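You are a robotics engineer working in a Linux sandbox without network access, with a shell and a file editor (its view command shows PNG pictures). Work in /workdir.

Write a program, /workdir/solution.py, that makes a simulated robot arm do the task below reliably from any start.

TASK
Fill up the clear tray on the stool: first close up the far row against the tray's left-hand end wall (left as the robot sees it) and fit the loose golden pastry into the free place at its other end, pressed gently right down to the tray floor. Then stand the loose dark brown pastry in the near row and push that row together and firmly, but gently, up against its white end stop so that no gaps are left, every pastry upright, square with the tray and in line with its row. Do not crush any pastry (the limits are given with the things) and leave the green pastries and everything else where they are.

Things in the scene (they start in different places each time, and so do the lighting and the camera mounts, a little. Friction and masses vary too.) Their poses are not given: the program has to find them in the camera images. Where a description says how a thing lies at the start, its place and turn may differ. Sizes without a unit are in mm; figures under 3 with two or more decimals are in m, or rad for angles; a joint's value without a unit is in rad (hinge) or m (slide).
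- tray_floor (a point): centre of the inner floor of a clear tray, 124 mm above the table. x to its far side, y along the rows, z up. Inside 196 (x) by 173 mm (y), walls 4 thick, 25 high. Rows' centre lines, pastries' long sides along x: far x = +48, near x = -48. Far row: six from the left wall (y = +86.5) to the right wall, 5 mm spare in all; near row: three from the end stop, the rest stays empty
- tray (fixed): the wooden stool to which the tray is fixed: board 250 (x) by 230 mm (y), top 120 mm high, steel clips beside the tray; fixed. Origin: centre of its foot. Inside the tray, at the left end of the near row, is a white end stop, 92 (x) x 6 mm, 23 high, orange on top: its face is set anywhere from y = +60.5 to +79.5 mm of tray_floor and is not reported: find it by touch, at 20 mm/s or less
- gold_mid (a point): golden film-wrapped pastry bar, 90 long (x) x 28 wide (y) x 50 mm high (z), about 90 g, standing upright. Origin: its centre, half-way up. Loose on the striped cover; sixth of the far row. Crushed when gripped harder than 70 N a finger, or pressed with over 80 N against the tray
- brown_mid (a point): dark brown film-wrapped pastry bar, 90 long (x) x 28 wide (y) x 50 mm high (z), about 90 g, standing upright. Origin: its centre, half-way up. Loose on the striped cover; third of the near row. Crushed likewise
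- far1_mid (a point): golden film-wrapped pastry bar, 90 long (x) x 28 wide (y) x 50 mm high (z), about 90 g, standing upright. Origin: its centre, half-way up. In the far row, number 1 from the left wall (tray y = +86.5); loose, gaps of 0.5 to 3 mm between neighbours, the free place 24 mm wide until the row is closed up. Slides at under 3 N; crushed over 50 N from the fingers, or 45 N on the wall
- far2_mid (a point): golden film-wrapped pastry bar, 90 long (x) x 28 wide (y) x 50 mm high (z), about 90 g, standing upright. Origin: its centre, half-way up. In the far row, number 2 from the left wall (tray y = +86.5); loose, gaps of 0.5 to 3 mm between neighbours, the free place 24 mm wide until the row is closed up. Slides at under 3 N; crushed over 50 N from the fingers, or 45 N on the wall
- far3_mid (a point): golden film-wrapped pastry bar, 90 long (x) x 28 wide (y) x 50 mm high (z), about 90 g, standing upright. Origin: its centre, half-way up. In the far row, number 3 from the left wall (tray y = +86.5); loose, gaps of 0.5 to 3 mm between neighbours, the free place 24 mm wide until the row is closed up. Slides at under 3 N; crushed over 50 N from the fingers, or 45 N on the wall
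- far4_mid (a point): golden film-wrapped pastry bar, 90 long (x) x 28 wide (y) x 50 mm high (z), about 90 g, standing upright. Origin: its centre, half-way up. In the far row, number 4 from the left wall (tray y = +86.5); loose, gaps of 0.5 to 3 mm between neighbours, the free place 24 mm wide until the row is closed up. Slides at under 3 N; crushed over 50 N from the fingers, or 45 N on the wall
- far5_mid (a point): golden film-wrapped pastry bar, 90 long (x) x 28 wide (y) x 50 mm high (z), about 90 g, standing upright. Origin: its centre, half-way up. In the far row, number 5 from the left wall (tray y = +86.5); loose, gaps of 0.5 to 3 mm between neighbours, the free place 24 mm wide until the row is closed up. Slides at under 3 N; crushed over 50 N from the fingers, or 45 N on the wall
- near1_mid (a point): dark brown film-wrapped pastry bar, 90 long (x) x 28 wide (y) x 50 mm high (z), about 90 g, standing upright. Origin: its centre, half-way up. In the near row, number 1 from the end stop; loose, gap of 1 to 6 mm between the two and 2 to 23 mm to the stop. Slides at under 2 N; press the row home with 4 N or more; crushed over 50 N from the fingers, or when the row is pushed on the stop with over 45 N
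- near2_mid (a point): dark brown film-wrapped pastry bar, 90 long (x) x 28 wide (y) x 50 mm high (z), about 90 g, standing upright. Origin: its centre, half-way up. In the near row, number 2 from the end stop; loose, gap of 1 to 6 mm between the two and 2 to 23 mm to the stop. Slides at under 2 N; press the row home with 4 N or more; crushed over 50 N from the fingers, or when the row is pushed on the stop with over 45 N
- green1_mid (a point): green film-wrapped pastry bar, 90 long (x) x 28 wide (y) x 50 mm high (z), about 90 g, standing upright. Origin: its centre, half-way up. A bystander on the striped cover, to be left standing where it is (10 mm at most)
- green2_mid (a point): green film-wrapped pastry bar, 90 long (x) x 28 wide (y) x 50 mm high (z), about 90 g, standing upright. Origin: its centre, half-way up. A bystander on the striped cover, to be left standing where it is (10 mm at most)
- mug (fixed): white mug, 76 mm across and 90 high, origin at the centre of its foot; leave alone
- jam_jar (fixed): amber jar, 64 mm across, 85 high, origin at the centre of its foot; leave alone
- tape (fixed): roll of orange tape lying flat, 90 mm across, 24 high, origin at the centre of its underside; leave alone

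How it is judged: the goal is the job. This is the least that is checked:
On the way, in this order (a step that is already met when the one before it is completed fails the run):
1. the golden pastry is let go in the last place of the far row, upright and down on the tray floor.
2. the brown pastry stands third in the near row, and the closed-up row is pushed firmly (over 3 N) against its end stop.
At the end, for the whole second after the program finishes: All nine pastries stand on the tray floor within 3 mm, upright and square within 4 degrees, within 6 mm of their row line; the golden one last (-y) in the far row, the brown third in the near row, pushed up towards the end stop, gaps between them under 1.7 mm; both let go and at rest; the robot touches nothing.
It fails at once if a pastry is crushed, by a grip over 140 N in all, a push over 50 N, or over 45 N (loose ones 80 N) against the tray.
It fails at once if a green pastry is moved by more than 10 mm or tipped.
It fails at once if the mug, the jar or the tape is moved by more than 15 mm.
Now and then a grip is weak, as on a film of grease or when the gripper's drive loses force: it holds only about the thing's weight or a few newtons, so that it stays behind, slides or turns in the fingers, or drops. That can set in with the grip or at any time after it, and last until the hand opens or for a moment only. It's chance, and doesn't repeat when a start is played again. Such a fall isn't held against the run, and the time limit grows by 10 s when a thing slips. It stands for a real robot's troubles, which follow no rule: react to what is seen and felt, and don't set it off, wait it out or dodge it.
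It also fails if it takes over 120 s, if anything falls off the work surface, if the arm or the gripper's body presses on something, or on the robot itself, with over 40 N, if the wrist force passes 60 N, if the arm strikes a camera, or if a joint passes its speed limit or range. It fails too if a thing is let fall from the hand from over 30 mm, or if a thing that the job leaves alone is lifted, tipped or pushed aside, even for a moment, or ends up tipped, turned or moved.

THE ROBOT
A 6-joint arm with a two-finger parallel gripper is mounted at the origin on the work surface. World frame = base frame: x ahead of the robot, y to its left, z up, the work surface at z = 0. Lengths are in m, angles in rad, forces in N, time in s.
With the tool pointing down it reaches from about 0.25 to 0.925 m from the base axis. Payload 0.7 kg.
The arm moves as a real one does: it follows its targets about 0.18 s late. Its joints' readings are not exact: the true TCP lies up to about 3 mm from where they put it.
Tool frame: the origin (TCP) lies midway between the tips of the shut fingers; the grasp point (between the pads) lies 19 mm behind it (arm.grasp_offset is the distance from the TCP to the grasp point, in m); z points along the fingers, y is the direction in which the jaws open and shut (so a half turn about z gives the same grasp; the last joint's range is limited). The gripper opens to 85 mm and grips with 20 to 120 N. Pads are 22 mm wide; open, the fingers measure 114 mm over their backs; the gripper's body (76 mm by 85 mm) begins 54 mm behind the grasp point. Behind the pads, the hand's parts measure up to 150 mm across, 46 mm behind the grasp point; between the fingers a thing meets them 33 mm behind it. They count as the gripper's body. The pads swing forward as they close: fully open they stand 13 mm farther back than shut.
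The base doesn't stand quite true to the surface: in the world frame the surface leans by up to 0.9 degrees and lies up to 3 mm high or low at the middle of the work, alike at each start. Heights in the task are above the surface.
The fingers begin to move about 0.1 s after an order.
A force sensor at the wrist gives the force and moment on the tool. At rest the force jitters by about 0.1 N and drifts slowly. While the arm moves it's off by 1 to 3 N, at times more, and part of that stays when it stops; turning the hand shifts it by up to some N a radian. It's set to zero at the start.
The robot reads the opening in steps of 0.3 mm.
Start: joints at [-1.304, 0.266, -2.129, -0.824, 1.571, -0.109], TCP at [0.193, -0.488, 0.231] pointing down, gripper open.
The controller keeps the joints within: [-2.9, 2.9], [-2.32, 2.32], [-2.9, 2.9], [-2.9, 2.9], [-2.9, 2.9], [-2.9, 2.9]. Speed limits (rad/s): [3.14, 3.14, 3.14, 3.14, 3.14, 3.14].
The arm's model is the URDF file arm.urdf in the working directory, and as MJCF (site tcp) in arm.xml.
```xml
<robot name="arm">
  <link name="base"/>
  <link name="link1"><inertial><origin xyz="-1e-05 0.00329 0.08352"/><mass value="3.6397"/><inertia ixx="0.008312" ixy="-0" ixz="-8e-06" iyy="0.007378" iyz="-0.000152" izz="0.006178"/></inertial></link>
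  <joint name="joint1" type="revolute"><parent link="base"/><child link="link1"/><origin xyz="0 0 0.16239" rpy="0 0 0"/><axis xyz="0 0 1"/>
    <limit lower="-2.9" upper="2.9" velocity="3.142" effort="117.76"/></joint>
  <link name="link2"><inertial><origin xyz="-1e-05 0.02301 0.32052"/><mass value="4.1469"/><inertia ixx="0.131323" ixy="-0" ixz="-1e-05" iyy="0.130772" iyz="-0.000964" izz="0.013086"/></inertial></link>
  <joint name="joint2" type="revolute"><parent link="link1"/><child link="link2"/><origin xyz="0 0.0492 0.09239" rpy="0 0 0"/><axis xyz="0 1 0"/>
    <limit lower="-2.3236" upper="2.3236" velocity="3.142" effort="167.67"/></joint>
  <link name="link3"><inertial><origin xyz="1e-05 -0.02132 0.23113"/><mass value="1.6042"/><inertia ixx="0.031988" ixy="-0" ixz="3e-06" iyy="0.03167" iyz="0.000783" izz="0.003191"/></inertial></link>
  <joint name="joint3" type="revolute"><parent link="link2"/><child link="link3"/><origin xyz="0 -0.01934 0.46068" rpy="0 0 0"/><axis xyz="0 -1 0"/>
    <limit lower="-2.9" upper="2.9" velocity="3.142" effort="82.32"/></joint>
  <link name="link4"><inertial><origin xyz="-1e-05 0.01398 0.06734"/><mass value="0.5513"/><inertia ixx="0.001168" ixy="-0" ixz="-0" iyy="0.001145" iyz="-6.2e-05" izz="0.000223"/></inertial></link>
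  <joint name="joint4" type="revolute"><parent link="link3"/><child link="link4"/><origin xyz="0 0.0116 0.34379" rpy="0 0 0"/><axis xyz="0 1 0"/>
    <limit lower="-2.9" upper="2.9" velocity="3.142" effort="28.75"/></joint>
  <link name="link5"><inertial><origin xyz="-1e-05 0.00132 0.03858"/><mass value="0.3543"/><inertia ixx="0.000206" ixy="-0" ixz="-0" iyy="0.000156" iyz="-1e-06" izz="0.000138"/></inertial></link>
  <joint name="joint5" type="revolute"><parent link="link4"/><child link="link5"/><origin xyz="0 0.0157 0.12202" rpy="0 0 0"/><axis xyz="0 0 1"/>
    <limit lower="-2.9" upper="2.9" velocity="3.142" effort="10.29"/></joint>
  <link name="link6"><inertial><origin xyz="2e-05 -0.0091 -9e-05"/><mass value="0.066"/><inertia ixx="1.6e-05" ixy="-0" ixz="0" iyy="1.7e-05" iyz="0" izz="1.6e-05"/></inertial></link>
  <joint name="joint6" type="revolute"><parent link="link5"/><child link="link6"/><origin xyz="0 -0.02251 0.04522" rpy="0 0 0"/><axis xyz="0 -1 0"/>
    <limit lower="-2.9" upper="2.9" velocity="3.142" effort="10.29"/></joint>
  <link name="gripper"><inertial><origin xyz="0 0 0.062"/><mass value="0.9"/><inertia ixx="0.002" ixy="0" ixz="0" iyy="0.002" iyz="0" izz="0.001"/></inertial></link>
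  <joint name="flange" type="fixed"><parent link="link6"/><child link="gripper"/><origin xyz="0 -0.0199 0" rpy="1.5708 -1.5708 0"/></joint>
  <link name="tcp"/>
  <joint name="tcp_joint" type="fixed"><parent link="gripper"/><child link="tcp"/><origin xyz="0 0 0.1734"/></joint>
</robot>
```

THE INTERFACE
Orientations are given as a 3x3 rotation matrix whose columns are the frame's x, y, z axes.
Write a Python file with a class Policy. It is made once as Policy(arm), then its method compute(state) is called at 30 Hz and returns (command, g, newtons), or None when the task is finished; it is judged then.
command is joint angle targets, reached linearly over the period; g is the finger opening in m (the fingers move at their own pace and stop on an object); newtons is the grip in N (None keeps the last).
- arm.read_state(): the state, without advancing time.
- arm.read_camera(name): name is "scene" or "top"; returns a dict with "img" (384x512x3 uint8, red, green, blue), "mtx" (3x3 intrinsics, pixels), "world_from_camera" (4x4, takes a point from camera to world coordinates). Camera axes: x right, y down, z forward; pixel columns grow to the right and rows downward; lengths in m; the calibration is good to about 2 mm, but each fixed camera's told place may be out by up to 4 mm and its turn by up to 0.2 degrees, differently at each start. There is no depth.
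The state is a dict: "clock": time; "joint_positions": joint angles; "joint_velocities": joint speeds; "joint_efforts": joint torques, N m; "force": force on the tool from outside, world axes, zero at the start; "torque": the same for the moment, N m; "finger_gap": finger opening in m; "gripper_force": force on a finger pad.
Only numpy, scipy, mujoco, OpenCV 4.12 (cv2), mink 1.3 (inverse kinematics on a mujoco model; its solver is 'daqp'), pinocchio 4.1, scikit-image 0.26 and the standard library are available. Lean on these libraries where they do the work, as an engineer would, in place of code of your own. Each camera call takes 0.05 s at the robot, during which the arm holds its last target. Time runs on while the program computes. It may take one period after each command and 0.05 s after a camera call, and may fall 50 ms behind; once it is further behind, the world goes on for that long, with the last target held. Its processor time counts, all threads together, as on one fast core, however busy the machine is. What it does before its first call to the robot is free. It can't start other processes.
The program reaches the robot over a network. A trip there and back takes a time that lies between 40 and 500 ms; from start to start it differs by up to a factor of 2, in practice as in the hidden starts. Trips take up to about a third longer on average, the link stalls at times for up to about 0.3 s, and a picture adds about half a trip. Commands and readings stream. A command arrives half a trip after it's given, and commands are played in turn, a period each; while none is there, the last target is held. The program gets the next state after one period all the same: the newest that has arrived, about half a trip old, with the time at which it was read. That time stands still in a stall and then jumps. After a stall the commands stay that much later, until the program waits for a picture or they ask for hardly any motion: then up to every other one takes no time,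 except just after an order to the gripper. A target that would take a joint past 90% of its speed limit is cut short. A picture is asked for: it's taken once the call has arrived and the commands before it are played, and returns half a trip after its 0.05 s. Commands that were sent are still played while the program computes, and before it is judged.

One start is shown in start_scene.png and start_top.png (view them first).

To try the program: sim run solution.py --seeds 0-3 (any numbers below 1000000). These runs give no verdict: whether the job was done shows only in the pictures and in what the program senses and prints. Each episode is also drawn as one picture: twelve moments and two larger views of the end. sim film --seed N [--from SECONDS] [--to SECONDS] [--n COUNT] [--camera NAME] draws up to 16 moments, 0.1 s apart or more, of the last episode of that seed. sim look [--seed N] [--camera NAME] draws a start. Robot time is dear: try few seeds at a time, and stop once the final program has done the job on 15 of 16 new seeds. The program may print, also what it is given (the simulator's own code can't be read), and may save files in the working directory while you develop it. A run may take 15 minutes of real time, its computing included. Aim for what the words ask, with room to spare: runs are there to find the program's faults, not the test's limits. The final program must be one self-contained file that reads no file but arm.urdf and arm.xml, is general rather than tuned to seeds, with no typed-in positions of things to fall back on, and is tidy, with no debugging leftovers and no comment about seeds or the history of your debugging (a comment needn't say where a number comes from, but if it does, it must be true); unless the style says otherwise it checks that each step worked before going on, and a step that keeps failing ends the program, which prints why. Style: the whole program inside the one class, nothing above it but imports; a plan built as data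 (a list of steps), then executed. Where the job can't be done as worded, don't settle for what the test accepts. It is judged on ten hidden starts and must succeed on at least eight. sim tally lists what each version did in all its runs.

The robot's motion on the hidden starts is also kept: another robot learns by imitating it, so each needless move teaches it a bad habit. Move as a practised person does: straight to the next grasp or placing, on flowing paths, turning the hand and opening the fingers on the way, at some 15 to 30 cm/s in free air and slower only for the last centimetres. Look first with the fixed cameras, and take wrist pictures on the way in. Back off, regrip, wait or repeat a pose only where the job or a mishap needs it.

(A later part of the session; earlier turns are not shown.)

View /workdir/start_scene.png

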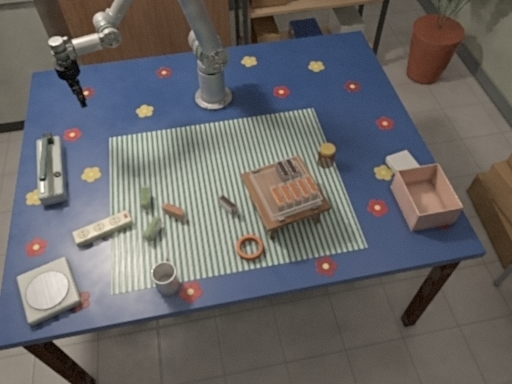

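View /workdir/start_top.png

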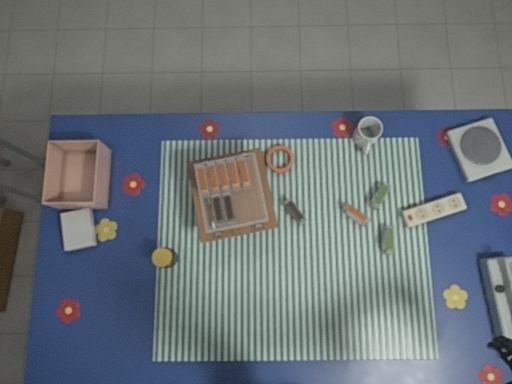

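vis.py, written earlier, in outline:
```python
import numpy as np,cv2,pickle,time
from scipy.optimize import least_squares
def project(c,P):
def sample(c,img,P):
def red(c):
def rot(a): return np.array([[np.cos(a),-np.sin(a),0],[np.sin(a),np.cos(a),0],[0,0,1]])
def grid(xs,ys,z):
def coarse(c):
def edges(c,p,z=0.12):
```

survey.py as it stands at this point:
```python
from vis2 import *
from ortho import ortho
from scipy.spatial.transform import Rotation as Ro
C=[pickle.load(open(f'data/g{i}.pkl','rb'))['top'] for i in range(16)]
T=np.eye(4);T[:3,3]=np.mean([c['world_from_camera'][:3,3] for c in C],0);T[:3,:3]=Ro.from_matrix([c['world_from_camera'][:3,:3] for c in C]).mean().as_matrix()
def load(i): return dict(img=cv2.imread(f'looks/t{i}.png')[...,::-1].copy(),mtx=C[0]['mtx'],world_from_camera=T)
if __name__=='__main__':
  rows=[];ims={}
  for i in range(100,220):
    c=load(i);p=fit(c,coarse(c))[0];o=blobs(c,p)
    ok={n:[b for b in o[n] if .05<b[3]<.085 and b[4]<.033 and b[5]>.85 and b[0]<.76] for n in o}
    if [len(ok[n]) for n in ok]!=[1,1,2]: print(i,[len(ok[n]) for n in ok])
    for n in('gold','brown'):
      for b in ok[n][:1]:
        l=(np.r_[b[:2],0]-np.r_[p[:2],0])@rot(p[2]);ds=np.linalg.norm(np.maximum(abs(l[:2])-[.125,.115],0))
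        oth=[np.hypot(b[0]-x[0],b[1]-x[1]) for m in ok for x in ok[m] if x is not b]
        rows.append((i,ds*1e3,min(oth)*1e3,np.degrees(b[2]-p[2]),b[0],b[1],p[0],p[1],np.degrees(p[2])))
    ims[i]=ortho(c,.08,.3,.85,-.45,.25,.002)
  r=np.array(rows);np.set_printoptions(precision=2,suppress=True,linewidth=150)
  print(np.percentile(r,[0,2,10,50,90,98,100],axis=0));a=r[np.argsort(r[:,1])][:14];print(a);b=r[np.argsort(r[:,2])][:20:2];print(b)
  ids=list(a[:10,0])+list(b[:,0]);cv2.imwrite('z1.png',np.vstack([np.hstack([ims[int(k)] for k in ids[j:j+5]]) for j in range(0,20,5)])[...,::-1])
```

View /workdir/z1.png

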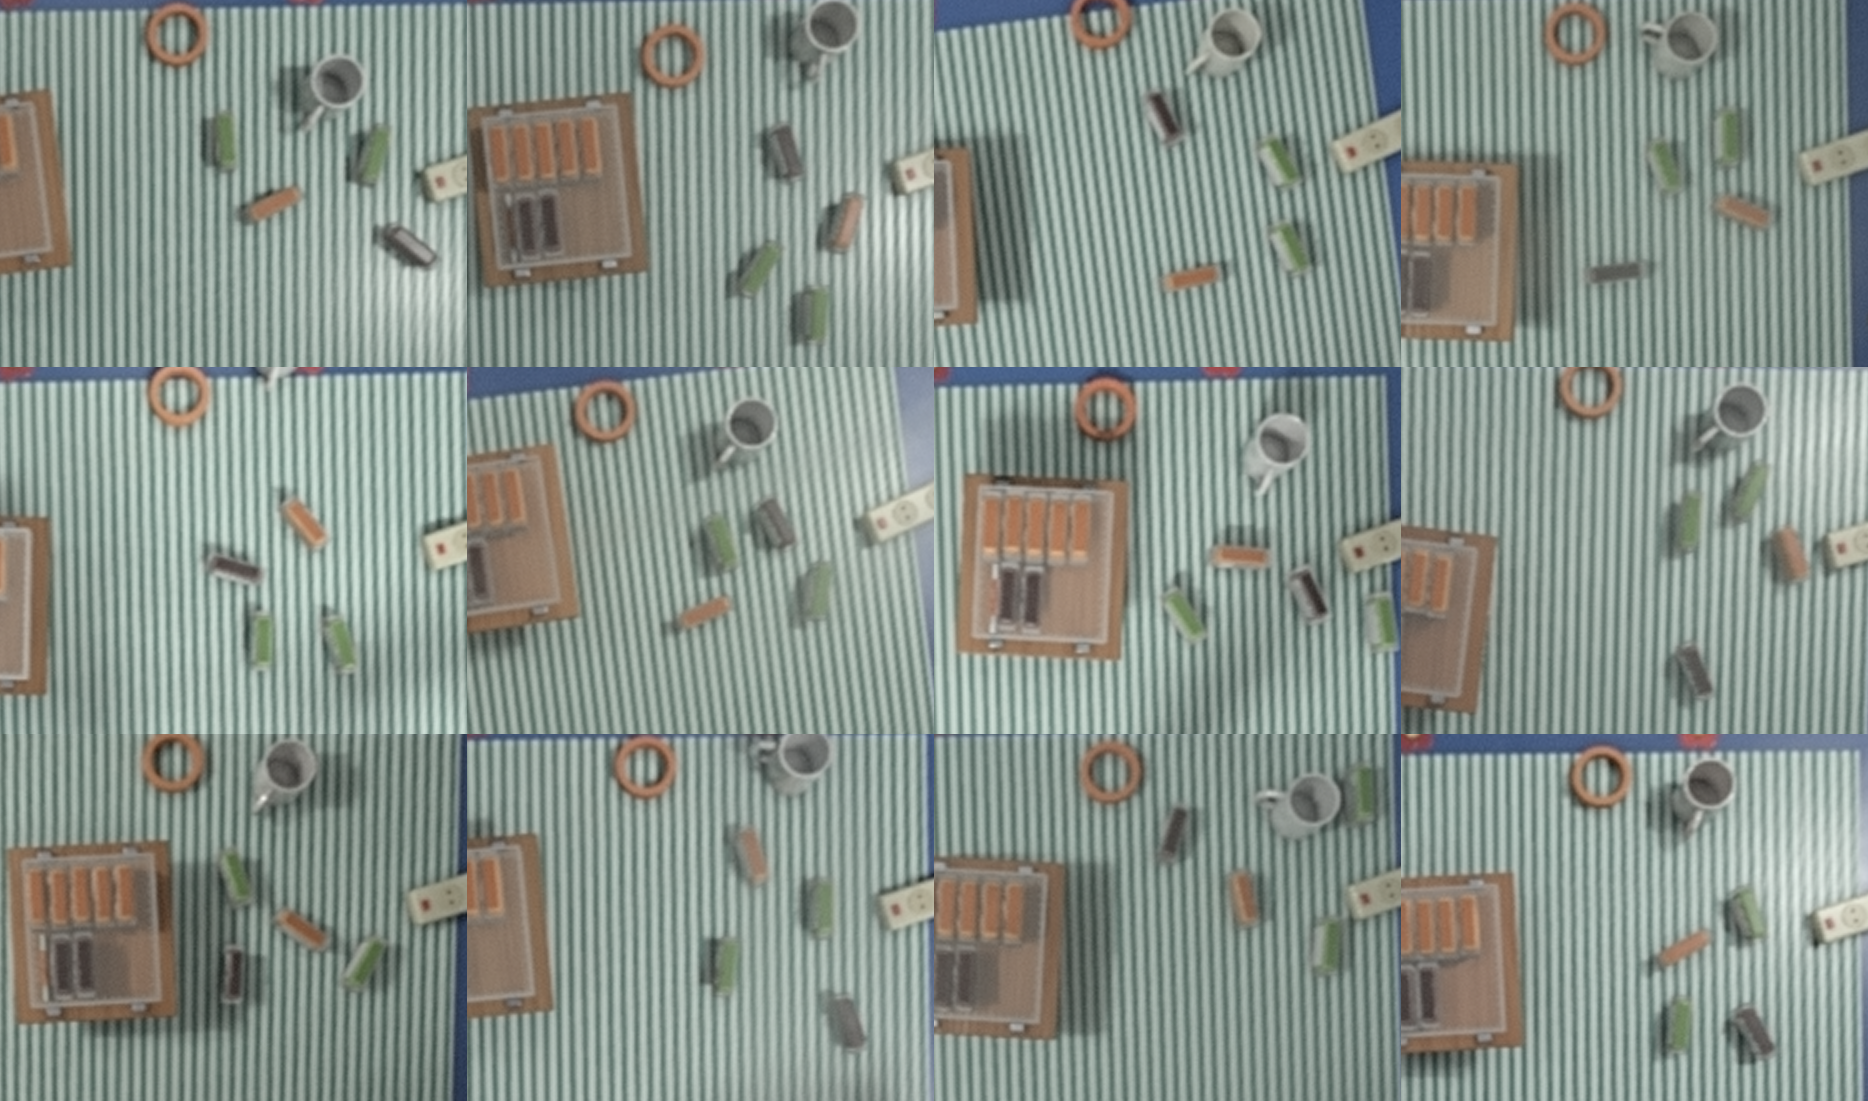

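```bash
cd /workdir; cat > vis3.py <<'E'
from vis import *
from skimage.measure import label
def table(x,y): return -0.0019+0.0065*(x-.52)+0.0068*(y+.1)
def detect(c,tray,dbg=None):
    R=.003
    xs=np.arange(0.2,0.9,R);ys=np.arange(-0.55,0.55,R)
    G=grid(xs,ys,0.04)
    o=sample(c,c['img'].astype('f4'),G)+4
    lum=cv2.GaussianBlur(o[...,1],(0,0),2)
    r=(o[...,0]-o[...,1])/lum;y=(o[...,1]-o[...,2])/lum
    cover=(cv2.blur(r,(7,7))<-.03)&(cv2.blur(y,(7,7))>-.03)
    near=cv2.blur(cover.astype('f4'),(45,45))>.3
    T=c['world_from_camera'][:3,3];l=(T+(G-T)*(T[2]-.12)/(T[2]-.04)-[*tray[:2],0])@rot(tray[2])
    stool=np.maximum(abs(l[...,0])-.125,abs(l[...,1])-.115)<.005
    w=(cover&~stool).astype('f4')
    def flat(f): return np.where(stool,0,f-cv2.blur(f*w,(51,51))/(cv2.blur(w,(51,51))+1e-6)).astype('f4')
    r,y=flat(r),flat(y)
    maps=dict(gold=np.clip(np.minimum(r/.3,(y+.02)/.06),0,1),green=np.clip(np.minimum(y/.15,(.12-r)/.08),0,1),brown=np.clip(r/.1,0,1))
    maps['brown']=np.clip(maps['brown']-cv2.dilate(np.clip((abs(y)-.045)/.03,0,1),np.ones((3,3))),0,1)
    k=grid(np.arange(-20,21)*R,np.arange(-20,21)*R,0);A=np.radians(np.arange(-90,90,10));out={}
    K=[]
    for a in A:
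        l=abs(k@rot(a));u,v=l[...,0],l[...,1]
        inner=(u<.034)&(v<.01);ring=((u>.046)|(v>.02))&(u<.058)&(v<.034)
        K.append((inner/inner.sum()-1.5*ring/ring.sum()).astype('f4'))
    for n,m in maps.items():
        s=np.array([cv2.filter2D(m,-1,kk) for kk in K])*near;out[n]=[]
        for j in range(3):
            i=np.unravel_index(s.argmax(),s.shape);out[n].append((xs[i[1]],ys[i[2]],A[i[0]],s[i]))
            s[:,max(i[1]-15,0):i[1]+15,max(i[2]-15,0):i[2]+15]=0
    if dbg is not None:dbg.append(np.stack([maps[k]*near for k in('brown','green','gold')],-1)*255)
    return {n:np.array(v) for n,v in out.items()}
if __name__=='__main__':
  from survey import load
  np.set_printoptions(precision=2,suppress=True,linewidth=150)
  S=[];dbg=[];D={}
  for i in list(range(16))+list(range(100,220)):
    c=load(i) if i>99 else pickle.load(open(f'data/g{i}.pkl','rb'))['top']
    p=fit(c,coarse(c))[0];t=time.process_time();o=detect(c,p,dbg);t=time.process_time()-t;D[i]=(p,o)
    s=[*o['gold'][:2,3],*o['brown'][:2,3],*o['green'][1:,3]];S.append(s)
    if min(s[0]-s[1],s[2]-s[3],s[4]-s[5])<.25: print(i,np.array(s),o['gold'][1,:2],o['brown'][1,:2])
    else: dbg.pop()
  print(t,np.percentile(S,[0,5,50,95,100],axis=0));pickle.dump(D,open('det.pkl','wb'))
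  dbg+=[dbg[0]*0]*20
  cv2.imwrite('z1.png',np.vstack([np.hstack(dbg[j:j+5]) for j in range(0,20,5)]).astype('u1'))
E
python vis3.py
```

View /workdir/z1.png

```text
3 [0.9  0.69 0.86 0.34 0.91 0.26] [0.76 0.02] [ 0.8  -0.28]
9 [0.88 0.64 0.88 0.65 0.91 0.24] [0.79 0.02] [ 0.58 -0.38]
15 [0.85 0.66 0.82 0.53 0.71 0.23] [0.76 0.07] [ 0.57 -0.38]
102 [0.88 0.73 0.89 0.56 0.82 0.2 ] [0.82 0.05] [ 0.59 -0.37]
103 [0.84 0.67 0.89 0.49 0.96 0.27] [ 0.83 -0.04] [ 0.6  -0.37]
107 [0.88 0.64 0.88 0.39 0.92 0.25] [ 0.79 -0.01] [ 0.82 -0.15]
111 [0.86 0.7  0.89 0.43 0.93 0.24] [ 0.76 -0.04] [ 0.75 -0.2 ]
118 [0.93 0.71 0.83 0.36 0.96 0.3 ] [ 0.81 -0.08] [ 0.6  -0.41]
121 [0.88 0.69 0.86 0.39 0.92 0.23] [ 0.74 -0.02] [ 0.8  -0.23]
122 [0.9  0.69 0.87 0.49 0.91 0.24] [ 0.79 -0.07] [ 0.6  -0.38]
125 [0.89 0.64 0.89 0.61 0.89 0.25] [ 0.82 -0.04] [ 0.6 -0.4]
132 [0.92 0.62 0.86 0.67 0.95 0.29] [ 0.77 -0.07] [ 0.58 -0.4 ]
133 [0.91 0.74 0.86 0.53 0.94 0.24] [ 0.75 -0.05] [ 0.77 -0.24]
142 [0.89 0.65 0.8  0.46 0.94 0.27] [ 0.79 -0.04] [ 0.85 -0.29]
143 [0.66 0.61 0.82 0.54 0.87 0.25] [ 0.79 -0.08] [ 0.59 -0.42]
145 [0.93 0.7  0.86 0.38 0.97 0.29] [0.78 0.01] [ 0.78 -0.26]
150 [0.9  0.69 0.86 0.42 0.89 0.25] [ 0.76 -0.06] [ 0.74 -0.23]
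157 [0.93 0.7  0.85 0.43 0.95 0.2 ] [0.8  0.02] [ 0.82 -0.21]
162 [0.88 0.63 0.88 0.65 0.94 0.27] [ 0.8  -0.07] [ 0.57 -0.39]
164 [0.92 0.68 0.89 0.59 0.94 0.3 ] [ 0.9  -0.21] [ 0.6 -0.4]
166 [0.9  0.65 0.83 0.62 0.97 0.25] [ 0.79 -0.03] [ 0.55 -0.36]
168 [0.89 0.65 0.87 0.41 0.91 0.25] [ 0.77 -0.02] [ 0.73 -0.26]
171 [0.84 0.64 0.66 0.44 0.89 0.28] [ 0.82 -0.04] [ 0.6  -0.38]
177 [0.92 0.68 0.89 0.5  0.94 0.31] [ 0.82 -0.11] [ 0.74 -0.39]
181 [0.9  0.64 0.9  0.66 0.91 0.25] [ 0.82 -0.  ] [ 0.59 -0.38]
182 [0.92 0.68 0.89 0.58 0.97 0.26] [ 0.79 -0.02] [ 0.87 -0.18]
186 [0.88 0.65 0.89 0.46 0.84 0.24] [ 0.76 -0.03] [ 0.58 -0.39]
187 [0.9  0.65 0.89 0.46 0.94 0.26] [0.77 0.01] [ 0.88 -0.22]
193 [0.84 0.63 0.79 0.42 0.68 0.24] [ 0.78 -0.03] [ 0.52 -0.38]
197 [0.86 0.62 0.9  0.4  0.85 0.22] [ 0.8  -0.01] [ 0.76 -0.32]
199 [0.82 0.59 0.81 0.43 0.73 0.24] [ 0.8  -0.01] [ 0.58 -0.41]
202 [0.92 0.65 0.88 0.67 0.94 0.26] [ 0.8  -0.07] [ 0.59 -0.37]
206 [0.87 0.64 0.9  0.64 0.87 0.2 ] [ 0.73 -0.05] [ 0.56 -0.39]
208 [0.91 0.69 0.9  0.51 0.93 0.26] [0.83 0.06] [ 0.78 -0.25]
209 [0.92 0.59 0.87 0.63 0.93 0.28] [ 0.81 -0.09] [ 0.82 -0.03]
210 [0.89 0.64 0.85 0.31 0.95 0.28] [0.81 0.  ] [ 0.83 -0.16]
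211 [0.88 0.72 0.84 0.48 0.93 0.24] [ 0.75 -0.01] [ 0.58 -0.38]
212 [0.91 0.67 0.87 0.42 0.96 0.24] [ 0.8  -0.04] [ 0.86 -0.29]
217 [0.74 0.61 0.72 0.46 0.76 0.24] [ 0.81 -0.05] [ 0.59 -0.39]
0.2987593820000001 [[0.66 0.55 0.66 0.31 0.55 0.2 ]
 [0.86 0.61 0.81 0.35 0.77 0.22]
 [0.91 0.64 0.87 0.45 0.94 0.26]
 [0.93 0.7  0.9  0.62 0.97 0.29]
 [0.95 0.74 0.92 0.67 0.97 0.37]]
```

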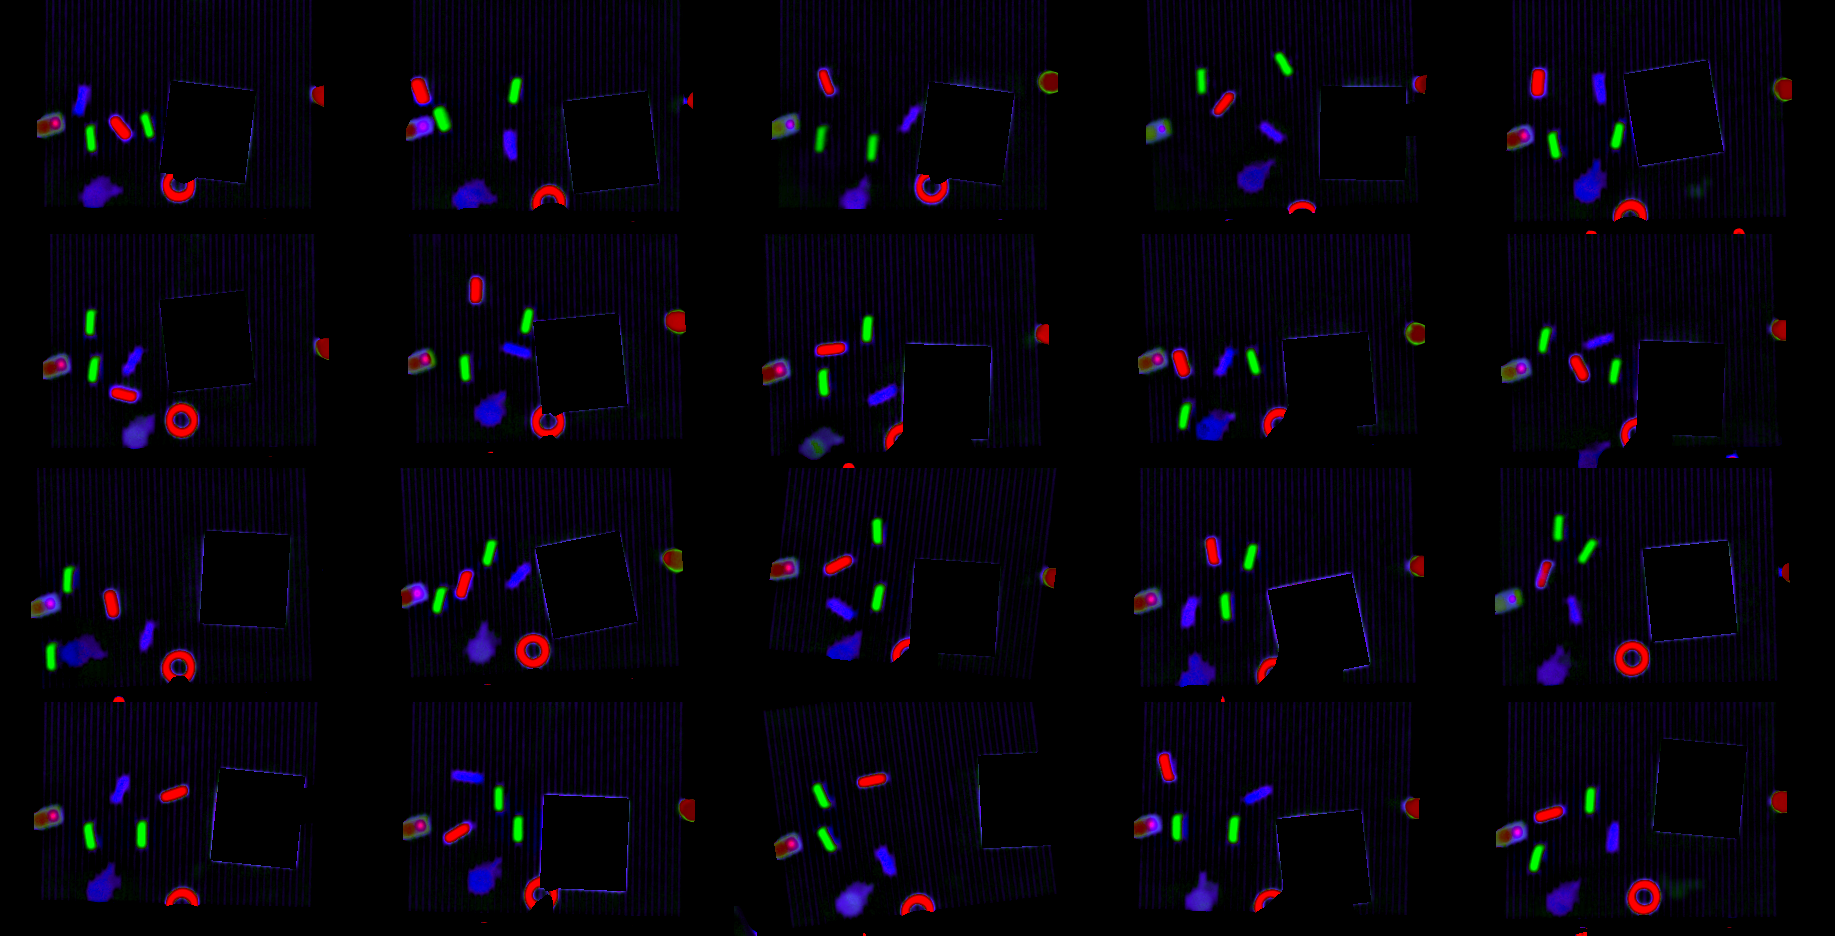

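```bash
cd /workdir; cat > vis4.py <<'E'
from vis3 import *
def peak(s,ax):
    i=int(np.clip(s.argmax(),1,len(s)-2));a,b,c=s[i-1:i+2]
    return ax[i]+(ax[1]-ax[0])*np.clip(.5*(a-c)/min(a-2*b+c,-1e-9),-1,1),s.max()
def top(c,p,z,L=68,W=18,ru=8,rv=8,ra=12,prof=False):
    im=np.log(c['img'].astype('f4')+10)
    u=np.arange(-50,51.);v=np.arange(-25,26.)
    def patch(p): return sample(c,im,grid(u*1e-3,v*1e-3,0)@rot(p[2]).T+[p[0],p[1],z])
    def edge(P,half,r):
        g=np.gradient(P,axis=0);m=len(P)//2;k=np.arange(-r,r+1)
        a,b=g[m+k+half],-g[m+k-half]
        def st(x): return np.sqrt(np.linalg.norm(x,axis=1)*np.where(x[:,2]>0,1,.4))
        return peak(st(a)+st(b),k)
    p=np.array(p[:3])
    for it in range(2):
        A=np.radians(np.arange(-ra,ra+1,2.))
        da=peak(np.array([edge(patch(p+[0,0,a])[22:-22].mean(0),W//2,rv)[1] for a in A]),A)[0];p[2]+=da
        dv,sv=edge(patch(p)[22:-22].mean(0),W//2,rv);p+=rot(p[2])@[0,dv*1e-3,0]
        du,su=edge(patch(p)[:,19:-19].mean(1),L//2,ru);p+=rot(p[2])@[du*1e-3,0,0]
        ra=4;rv=3
    if prof: return p,patch(p)
    return p,su,sv
if __name__=='__main__':
  np.set_printoptions(precision=1,suppress=True,linewidth=200)
  D=pickle.load(open('det.pkl','rb'));PP={};E=[];ims=[]
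  for i in range(16):
    d=pickle.load(open(f'data/g{i}.pkl','rb'));p,o=D[i];z=table(*p[:2])+.174;R=rot(p[2]);loc={}
    for cn in d:
      loc[cn]=[]
      for x,y in [(.048,.0715-.0297*k) for k in range(5)]+[(-.048,.043),(-.048,.012)]:
        q=p+R@[x,y,0];f,pa=top(d[cn],q,z,ru=9,rv=9,ra=4,prof=True);PP.setdefault((cn,x>0),[]).append(pa);loc[cn].append((f-p)@R*[1e3,1e3,57.3])
      loc[cn]=np.array(loc[cn])
    dl=np.median((loc['scene']-loc['top'])[:5],0)
    print(i,'x',loc['top'][:,0],'y',loc['top'][:,1],'a',loc['top'][:,2],'delta',dl,(loc['scene']-loc['top'])[:5].std(0))
    for n in('gold','brown'):
      q=o[n][0];z=table(*q[:2])+.05;a,su,sv=top(d['top'],q,z);b,su2,sv2=top(d['scene'],a+R@[dl[0],dl[1],0]*1e-3,z,ru=6,rv=6,ra=6)
      e=(b-a-R@[dl[0],dl[1],0]*1e-3)@rot(a[2])*[1e3,1e3,57.3];E.append([i,*e,*((a-q[:3])@rot(a[2])*[1e3,1e3,57.3]),su*10,sv*10,su2*10,sv2*10])
  print(np.array(E))
  for k in PP:
    m=np.mean(PP[k],0)[...,2];print(k);print(np.gradient(m[:,19:-19].mean(1))[[*range(8,24),*range(77,93)]]*100);print(np.gradient(m[22:-22].mean(0))[10:-10]*100)
E
python vis4.py
```

```text
0 x [ 51.4  50.2  51.7  51.2  48.5 -45.6 -44.8] y [ 64.1  33.9   4.5 -25.6 -52.4  37.   11.9] a [ 1.7  0.3  1.2  0.5  0.2 -3.5  0.6] delta [-8.9  0.6 -1.9] [2.9 5.9 0.9]
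1 x [ 48.   50.   48.8  48.   50.5 -43.9 -46.9] y [ 63.4  33.6   4.4 -25.2 -52.1  37.5  12.4] a [ 0.8 -0.1  0.3  0.5  0.4 -1.2  0.1] delta [ 0.8 15.5 -7.9] [8.2 5.6 3.3]
2 x [ 42.2  43.   44.5  46.   49.4 -48.4 -47.8] y [ 64.3  34.5   5.2 -24.6 -52.1  38.1  11.3] a [-0.2 -0.9  3.1 -1.7  0.9 -5.7  2.3] delta [ 0.6  3.2 -0.8] [3.  0.3 1.3]
3 x [ 50.   51.1  49.7  51.7  50.3 -45.2 -46.1] y [ 72.3  46.7  12.8 -17.2 -46.5  43.5  11.5] a [ 0.1  5.7 -1.7 -1.2 -1.3  0.6  0.2] delta [1.5 6.8 0.8] [2.9 6.3 4.1]
4 x [ 41.2  46.1  44.4  43.8  43.9 -50.5 -54.2] y [ 64.3  35.7   6.6 -23.5 -50.8  39.   13.4] a [-0.  -1.   3.  -1.  -1.   4.3 -0.9] delta [ 5.7 -0.6  0.4] [1.1 0.7 1. ]
5 x [ 48.8  48.   51.3  49.7  50.7 -50.4 -50.8] y [ 65.9  34.7   5.8 -24.9 -51.3  34.9   8.6] a [ 0.6 -0.   3.6 -0.5 -1.1  1.7  0.8] delta [ 0.4 -3.1 -0.2] [4.3 0.5 1.5]
6 x [ 52.8  51.3  48.5  48.9  50.6 -45.1 -47.2] y [ 72.5  34.1   5.2 -26.3 -50.1  45.2  12.5] a [ 0.6  2.8 -3.2  4.   2.4  3.4 -1.5] delta [ 1.2 14.6 -0.1] [ 9.2 10.7  4.2]
7 x [ 44.3  45.1  42.4  46.6  42.1 -54.6 -51.7] y [ 69.4  34.5   5.9 -24.8 -51.1  44.2  12.5] a [ 1.3  0.1  1.5  3.9 -0.9 -0.1 -0.3] delta [ 3.2  3.  -1.4] [1.1 2.  0.7]
8 x [ 51.4  47.8  48.3  48.6  51.5 -47.1 -45.6] y [ 74.6  42.4  11.9 -17.4 -48.   42.2  12. ] a [ 2.5  3.8  2.1 -2.9 -0.1 -2.8 -2.9] delta [ 5.4 -0.9 -1.9] [2.6 2.  3.4]
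9 x [ 51.8  47.9  47.9  48.2  48.5 -44.8 -44.9] y [ 65.7  36.1   6.7 -23.7 -50.   40.   10.3] a [-0.1  0.9  1.3  0.8 -3.3 -0.5  2.2] delta [-2.6  1.5 -0.2] [2.3 0.2 2.2]
10 x [ 48.   52.4  50.2  50.1  52.1 -46.1 -44.5] y [ 73.3  43.5  13.1 -13.  -47.6  43.5  11.1] a [ 0.4  1.3 -0.7  1.6 -0.8 -0.7 -0.2] delta [ 5.3 -1.   0.9] [0.6 2.1 2.1]
11 x [ 49.9  49.7  49.9  48.9  48.8 -45.4 -46.3] y [ 65.4  35.6   5.3 -23.6 -50.8  39.9  12.4] a [ 0.9  1.4 -0.7  1.5  0.4 -0.7 -0.8] delta [ 5.4  4.  -2.7] [5.4 1.4 3. ]
12 x [ 45.   51.6  47.5  44.3  50.2 -47.2 -46.5] y [ 72.6  43.9  14.1 -13.6 -42.9  44.5  12.2] a [ 0.5 -0.6  3.1 -0.5  0.1  0.8 -0.6] delta [ 6.3 -2.9  0.6] [3.4 0.9 2.1]
13 x [ 43.6  47.1  49.2  45.4  46.4 -51.6 -44.3] y [ 65.4  34.8   5.5 -24.1 -51.   37.5  10.6] a [4.1 1.1 0.7 2.7 3.3 5.4 5.9] delta [-0.9 -2.2 -3.1] [5.8 0.4 2.6]
14 x [ 45.   44.2  45.2  43.6  45.1 -52.4 -53.6] y [ 73.5  43.6  14.4 -11.9 -41.4  42.6  11.7] a [-0.2  1.2  0.9 -0.2  6.   1.  -0.6] delta [ 4.5 -1.2 -0.5] [2.  1.8 3.9]
15 x [ 44.3  44.7  45.1  43.9  44.8 -51.4 -47. ] y [ 71.8  43.9  13.  -17.4 -43.5  43.2  12.7] a [ 0.4  3.3  0.1  2.4  0.4 -0.8  0. ] delta [ 6.6  0.4 -1.1] [1.5 1.1 2.6]
[[  0.   -3.6  -3.    2.    3.6  -1.6  -1.9   4.6   4.5   3.9   4.7]
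 [  0.    0.2  -3.6  -1.7  -2.8  -4.3   7.6   6.5   5.1   6.1   7.6]
 [  1.    0.1  -2.9 -10.    3.   -0.6  -0.9   4.3   4.5   2.7   2.6]
 [  1.   -0.2  -8.2  -5.5   3.5  -0.1  -2.7   6.7   6.5   3.6   5. ]
 [  2.   -7.2   0.6  -0.6   2.6  -3.4   5.2   4.7   4.8   3.7   4.8]
 [  2.    2.1   2.8   2.4  -3.3  -0.    2.5   7.2   7.9   6.8   6.2]
 [  3.   -4.6  -0.4   1.4   1.6  -4.   -0.4   5.    4.2   2.5   3. ]
 [  3.   -1.1  -7.3   1.6   3.9  -1.2  -2.    7.5   7.5   5.    6.2]
 [  4.   -4.4  -3.2   0.3   3.5  -3.   -2.2   4.3   4.7   3.7   4.4]
 [  4.    2.    1.7  -1.7  -1.9  -4.9  -5.1   6.9   6.2   6.2   7.6]
 [  5.   -3.   -3.    4.9   4.4  -0.8  -5.8   4.4   4.7   4.    3.9]
 [  5.   -1.7   2.9   0.1   4.6   1.6  -0.6   6.8   7.8   5.6   7.8]
 [  6.    7.4  10.   10.    2.4   1.5  -1.7   5.    4.2   3.    4.3]
 [  6.   -1.4   4.   -3.6   5.8  -0.6  -2.4   6.3   6.5   3.5   5.1]
 [  7.   -0.9   2.1  -1.   -4.9  -1.3   3.9   5.1   3.9   4.8   4.3]
 [  7.   -6.4  -2.8  -4.7   4.    0.3  -4.9   6.2   7.    5.9   6.2]
 [  8.    0.8  -6.3   2.8   2.2  -0.   -3.    4.    4.6   3.1   2.7]
 [  8.    1.7  -2.3   3.3   3.3  -2.   -2.8   6.5   6.2   4.7   5.8]
 [  9.   -2.5   0.3   5.2   1.5  -7.1  -2.6   4.5   4.3   4.    5.5]
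 [  9.   -0.8   0.2  -4.4   4.3  -0.3  11.7   6.5   7.5   6.2   7.4]
 [ 10.   -7.2  -7.7   6.5   5.4   0.2  -1.5   4.9   4.3   2.5   4.5]
 [ 10.   -2.2   0.7   0.9   4.4   1.1   0.    6.2   7.2   4.6   4.5]
 [ 11.    0.9   3.   -2.    4.2  -1.2  -2.    4.7   4.1   3.3   4. ]
 [ 11.    2.9   2.8  -0.1   3.1   0.1   1.    6.1   6.6   5.7   6.4]
 [ 12.    5.9   0.4  -0.6  -3.5   0.5   0.8   3.6   3.5   3.6   3.1]
 [ 12.   -0.4  -2.4  -1.    0.8  -2.7  -4.7   6.5   5.2   4.8   7.2]
 [ 13.    4.2   4.3  -0.7  -5.4  -2.9  -1.7   4.    4.    3.7   3.9]
 [ 13.    0.6   1.6   2.    5.2  -2.2   7.4   6.2   6.1   6.5   6.2]
 [ 14.    1.9   0.9   2.9  -0.5  -2.7  -4.1   3.9   4.2   3.8   3.8]
 [ 14.    3.    0.6  -3.5  -2.7  -0.1  -5.    6.3   7.6   5.4   6.5]
 [ 15.    2.1   6.4   6.   -5.4  -4.3 -11.5   3.8   3.8   4.    4.5]
 [ 15.    2.   -1.5  -0.5  -0.4  -1.1   1.    4.4   4.9   6.4   6.4]]
('top', True)
[ 0.2  0.5  0.5  0.1 -0.6 -1.3 -2.  -2.6 -2.8 -2.7 -2.4 -2.  -1.7 -1.4 -1.1 -0.8  1.8  2.3  2.7  2.9  3.   3.3  3.8  4.1  3.6  2.6  1.7  1.   0.2 -0.1 -0.2 -0.2]
[ 1.   0.1 -1.3 -2.5 -3.3 -3.8 -3.9 -3.  -1.4 -0.2  0.5  0.9  1.   0.7  0.4  0.2  0.  -0.   0.   0.2  0.5  0.9  1.4  1.9  2.4  2.6  2.5  2.3  1.8  0.9 -0.2]
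('top', False)
[-3.1 -2.4 -1.8 -1.6 -1.6 -2.2 -3.8 -5.6 -6.3 -5.8 -4.7 -3.6 -2.4 -1.6 -1.2 -0.9  2.7  3.5  3.9  4.3  4.7  5.2  6.   6.5  5.8  4.3  2.8  1.5  0.2 -0.7 -1.2 -1.2]
[-0.4 -0.8 -1.5 -2.2 -2.8 -3.6 -4.2 -4.4 -4.1 -3.6 -2.8 -1.8 -1.  -0.6 -0.5 -0.4 -0.1  0.5  1.3  2.3  3.9  5.1  5.5  5.7  5.7  4.6  2.8  1.5  0.1 -1.5 -2.4]
('scene', True)
[ 1.1  0.9  0.6  0.2 -0.1 -0.3 -0.9 -1.5 -1.8 -1.9 -1.8 -1.6 -1.5 -1.5 -1.3 -1.   0.9  1.1  1.1  1.   1.   0.8  0.7  0.6  0.4  0.  -0.2 -0.5 -0.8 -1.1 -1.4 -1.5]
[ 0.6 -0.2 -1.2 -2.1 -2.9 -3.3 -3.2 -2.6 -1.5 -0.5  0.3  0.7  0.8  0.6  0.5  0.4  0.3  0.4  0.5  0.6  0.8  1.   1.3  1.5  1.7  1.8  1.7  1.5  1.1  0.6 -0.1]
('scene', False)
[ 0.  -0.5 -1.3 -1.9 -2.4 -3.  -4.2 -5.7 -6.7 -6.9 -6.7 -6.3 -5.9 -5.5 -5.  -4.1  2.5  2.8  2.8  2.6  2.2  1.8  1.7  1.5  0.9  0.2 -0.1 -0.1 -0.2 -0.4 -0.5 -0.5]
[-0.3 -1.  -1.6 -2.2 -2.7 -3.1 -3.5 -3.5 -3.6 -3.5 -3.3 -3.  -2.4 -1.9 -1.5 -1.1 -0.5  0.2  1.1  2.3  3.4  4.4  5.1  5.6  5.7  5.2  4.2  3.1  2.1  0.9 -0.2]
```

```bash
cd /workdir; cat > vis5.py <<'E'
from vis3 import *
def chroma(c):
    o=c['img'].astype('f4')+4;lum=cv2.GaussianBlur(o[...,1],(0,0),2)
    return (o[...,0]-o[...,1])/lum
def mom(c,r,p,z,lo,hi,U=.056,V=.026,it=3):
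    p=np.array(p[:3]);L=grid(np.arange(-U,U+1e-4,.001),np.arange(-V,V+1e-4,.001),0)
    for _ in range(it):
        s=sample(c,r,L@rot(p[2]).T+[p[0],p[1],z]);b,t=np.percentile(s,[20,92])
        w=np.clip(((s-b)/(t-b)-lo)/(hi-lo),0,1).astype('f4');m=cv2.moments(w)
        p+=rot(p[2])@[m['m01']/m['m00']*1e-3-U,m['m10']/m['m00']*1e-3-V,.5*np.arctan2(2*m['mu11'],m['mu02']-m['mu20'])]
    return p,np.sqrt(12*np.array([m['mu02'],m['mu20']])/m['m00'])
if __name__=='__main__':
  np.set_printoptions(precision=1,suppress=True,linewidth=200)
  D=pickle.load(open('det.pkl','rb'));DD=[pickle.load(open(f'data/g{i}.pkl','rb')) for i in range(16)]
  dls=[]
  for i,d in enumerate(DD):
    p,o=D[i];z=table(*p[:2])+.168;R=rot(p[2]);loc={}
    for cn in d:
      d[cn]['r']=chroma(d[cn])
      loc[cn]=np.array([(mom(d[cn],d[cn]['r'],p+R@[.048,.0715-.0297*k,0],z,.4,.8,.046,.014)[0]-p)@R*[1e3,1e3,57.3] for k in range(5)])
    e=loc['scene']-loc['top'];dls.append(R@e.mean(0)*[1e-3,1e-3,0])
    print(i,loc['top'].T.ravel(),e.mean(0),e.std(0),(fit(d['scene'],p)[0]-p)@R*[1e3,1e3,57.3])
  for n in('gold','brown'):
   for lo,hi in((.3,.6),(.5,.9),(.65,.95)):
    for z in(.028,.034,.04,.046):
      E=[]
      for i,d in enumerate(DD):
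        q=D[i][1][n][0];zz=z+table(*q[:2])
        a,sa=mom(d['top'],d['top']['r'],q,zz,lo,hi);b,sb=mom(d['scene'],d['scene']['r'],a+dls[i],zz,lo,hi)
        e=b-a-dls[i];E.append([*e*[1e3,1e3,57.3],(e@rot(a[2]))[0]*1e3,*sa,*sb])
      print(n,lo,z,np.mean(E,0),np.std(E,0))
E
python vis5.py
```

```text
0 [ 49.6  47.8  48.8  49.2  45.9  72.3  41.8  10.7 -18.6 -48.9   0.6   0.1  -0.4  -0.1   0.7] [-14.7   0.3  -1.1] [0.4 0.3 0.2] [-9.2  1.  -0.6]
1 [ 47.5  48.1  47.3  45.6  48.3  70.5  40.5  11.5 -19.1 -49.   -0.    0.6   0.3   0.2   1. ] [ 8.6 -7.5 -3. ] [ 3.2  6.  10. ] [ 7.4 -7.9  0.5]
2 [ 49.1  47.9  47.9  49.4  46.7  70.8  41.2  11.3 -18.7 -48.8   0.5  -0.8   1.4  -0.3   1.2] [-6.4  3.3 -1.5] [1.  0.5 0.9] [-1.9  3.3  0.6]
3 [ 48.5  49.4  47.1  49.3  48.3  69.7  40.9  11.2 -18.2 -48.1  -0.2   0.4  -0.    0.6  -0.7] [-1.5  1.8  0.2] [0.6 0.5 0.9] [2.  1.8 0.4]
4 [ 46.9  49.5  47.5  47.7  46.1  70.4  41.2  12.2 -18.6 -47.5  -0.3   0.1   1.3  -0.6   0.1] [-0.6  0.9 -1.4] [0.9 0.3 1.7] [ 6.1 -1.9  1.1]
5 [ 46.2  45.6  46.9  47.4  47.1  72.   42.   12.9 -18.2 -47.7  -0.8  -0.8   1.6  -0.9  -0.7] [-3.3 -2.4 -1.4] [0.7 0.6 1.3] [-1.2 -2.7  0.7]
6 [ 50.1  48.1  46.1  45.5  48.4  71.   41.   12.5 -18.7 -48.5  -0.7   1.2   0.4   0.6   0.1] [ 7.   0.1 -0.8] [3.3 0.5 4.5] [7.  0.9 0.1]
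7 [ 46.6  48.1  47.2  49.9  46.9  71.1  41.5  12.  -17.8 -48.    1.2  -1.   -0.    0.1  -0.9] [-2.4  3.6 -0.7] [0.5 0.4 0.9] [2.6 4.6 0.1]
8 [ 49.5  47.1  47.   46.7  48.7  70.9  41.1  10.8 -18.6 -49.2  -1.5   0.2   0.2   0.3   0.2] [ 6.2 -0.8 -1.5] [0.7 0.3 1.1] [ 9.2 -7.7 -0.7]
9 [ 49.3  46.5  46.7  47.8  47.1  71.3  40.9  12.  -18.5 -47.9   0.1  -0.6   0.3  -0.2   0.4] [-8.4  3.5 -0.8] [0.8 0.3 0.8] [-3.6  2.6  0.4]
10 [ 47.   50.3  48.7  48.2  50.   70.8  41.1  11.  -18.6 -49.   -0.6   0.1   0.    0.5   0.7] [ 0.3 -2.1  0.1] [0.2 0.2 0.4] [ 5.3 -1.8  0.3]
11 [ 46.4  46.9  47.5  45.9  46.4  69.7  41.7  11.5 -18.3 -48.    1.3  -1.    0.6   0.1   0. ] [ 3.1  4.3 -0. ] [0.9 0.6 1.3] [7.7 4.8 0.3]
12 [ 48.5  50.5  47.4  48.8  49.1  70.   41.6  10.8 -18.1 -48.2   0.1   0.3   0.4  -0.4   0.6] [ 8.9 -2.3 -0.6] [0.5 0.3 1.3] [11.1 -2.2  1. ]
13 [ 46.7  49.5  46.   48.2  47.2  71.3  42.   11.3 -19.1 -47.9  -0.6   0.9   1.    0.1   1.4] [-3.4 -1.5 -1. ] [0.6 0.4 0.3] [ 1.7 -3.3  0.8]
14 [ 49.1  48.8  50.1  47.6  48.8  70.8  41.6  12.  -17.9 -47.5   0.8   0.2   0.5   1.2   0.9] [ 0.3  0.2 -1.7] [0.6 0.3 1.6] [ 5.4 -1.5  0.8]
15 [ 48.7  48.2  48.5  48.1  47.8  69.3  41.1  11.1 -19.8 -48.6   0.6   1.5   0.5   0.9   0.9] [ 1.2  0.5 -0.9] [0.3 0.2 0.8] [7.3 0.7 0.6]
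gold 0.3 0.028 [-4.7  2.1  0.2 -3.3 72.8 26.8 78.  30.2] [2.5 1.5 6.8 2.2 1.5 2.3 3.7 4.3]
gold 0.3 0.034 [ 0.5  1.1  0.2  0.7 72.5 26.7 77.8 30.2] [2.5 1.5 6.9 1.8 1.5 2.3 3.6 4.3]
gold 0.3 0.04 [ 5.8  0.2  0.2  4.7 72.2 26.6 77.6 30.2] [2.5 1.4 6.9 1.9 1.5 2.3 3.6 4.3]
gold 0.3 0.046 [11.  -0.8  0.2  8.8 72.  26.6 77.4 30.1] [2.5 1.4 6.9 2.4 1.5 2.3 3.6 4.3]
gold 0.5 0.028 [-7.3  2.3  0.3 -5.5 64.5 20.2 65.9 23.4] [2.8 1.5 4.9 2.7 1.1 1.8 3.8 3.7]
gold 0.5 0.034 [-2.1  1.3  0.3 -1.5 64.2 20.1 65.7 23.4] [2.8 1.5 4.9 2.2 1.1 1.8 3.8 3.7]
gold 0.5 0.04 [ 3.1  0.4  0.3  2.5 64.  20.1 65.6 23.3] [2.7 1.4 5.  2.2 1.1 1.8 3.7 3.7]
gold 0.5 0.046 [ 8.4 -0.6  0.3  6.6 63.7 20.  65.4 23.3] [2.7 1.4 5.  2.5 1.1 1.7 3.7 3.7]
gold 0.65 0.028 [-8.5  2.4  0.4 -6.5 60.3 16.9 59.8 19.7] [2.9 1.5 3.7 2.8 1.  1.3 4.1 3.1]
gold 0.65 0.034 [-3.2  1.4  0.4 -2.4 60.1 16.9 59.6 19.7] [2.9 1.5 3.7 2.5 1.  1.3 4.1 3.1]
gold 0.65 0.04 [ 2.   0.4  0.4  1.6 59.8 16.8 59.5 19.7] [2.8 1.4 3.7 2.4 1.  1.3 4.  3.1]
gold 0.65 0.046 [ 7.2 -0.5  0.4  5.6 59.6 16.8 59.3 19.7] [2.8 1.4 3.8 2.7 1.  1.3 4.  3.1]
brown 0.3 0.028 [-0.6  0.6  2.1  0.5 80.2 27.4 83.1 30.4] [4.2 2.1 5.4 3.2 4.9 2.4 5.9 4.1]
brown 0.3 0.034 [ 4.6 -0.3  2.2  4.5 80.  27.4 82.9 30.4] [4.2 2.1 5.4 3.7 4.9 2.5 5.8 4.1]
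brown 0.3 0.04 [ 9.8 -1.3  2.1  8.5 79.7 27.4 82.7 30.5] [4.2 2.1 5.4 4.4 5.  2.5 5.8 4.1]
brown 0.3 0.046 [14.9 -2.2  2.  12.5 79.5 27.3 82.6 30.6] [4.2 2.  5.2 5.1 5.  2.5 5.9 4.1]
brown 0.5 0.028 [-2.6  1.1  1.5 -1.3 70.6 20.4 71.9 22.9] [4.2 1.7 4.1 3.1 3.9 2.  4.6 3.4]
brown 0.5 0.034 [ 2.6  0.2  1.5  2.8 70.4 20.4 71.7 22.9] [4.2 1.8 4.2 3.5 4.  2.1 4.6 3.4]
brown 0.5 0.04 [ 7.8 -0.8  1.6  6.8 70.2 20.4 71.5 22.9] [4.2 1.8 4.3 4.1 4.1 2.1 4.6 3.4]
brown 0.5 0.046 [13.  -1.8  1.6 10.9 70.  20.4 71.3 22.9] [4.3 1.8 4.4 4.9 4.1 2.2 4.6 3.4]
brown 0.65 0.028 [-3.6  1.3  1.2 -2.2 66.3 17.1 65.6 19.1] [4.3 1.7 3.7 3.3 3.8 1.9 4.2 2.9]
brown 0.65 0.034 [ 1.6  0.3  1.3  1.9 66.1 17.1 65.4 19.1] [4.3 1.7 3.8 3.6 3.9 2.  4.2 2.9]
brown 0.65 0.04 [ 6.8 -0.7  1.3  6.  65.9 17.1 65.3 19.1] [4.3 1.8 3.9 4.1 4.  2.1 4.2 2.8]
brown 0.65 0.046 [12.  -1.7  1.4 10.  65.7 17.1 65.1 19.1] [4.4 1.8 4.  4.8 4.  2.2 4.2 2.8]
```

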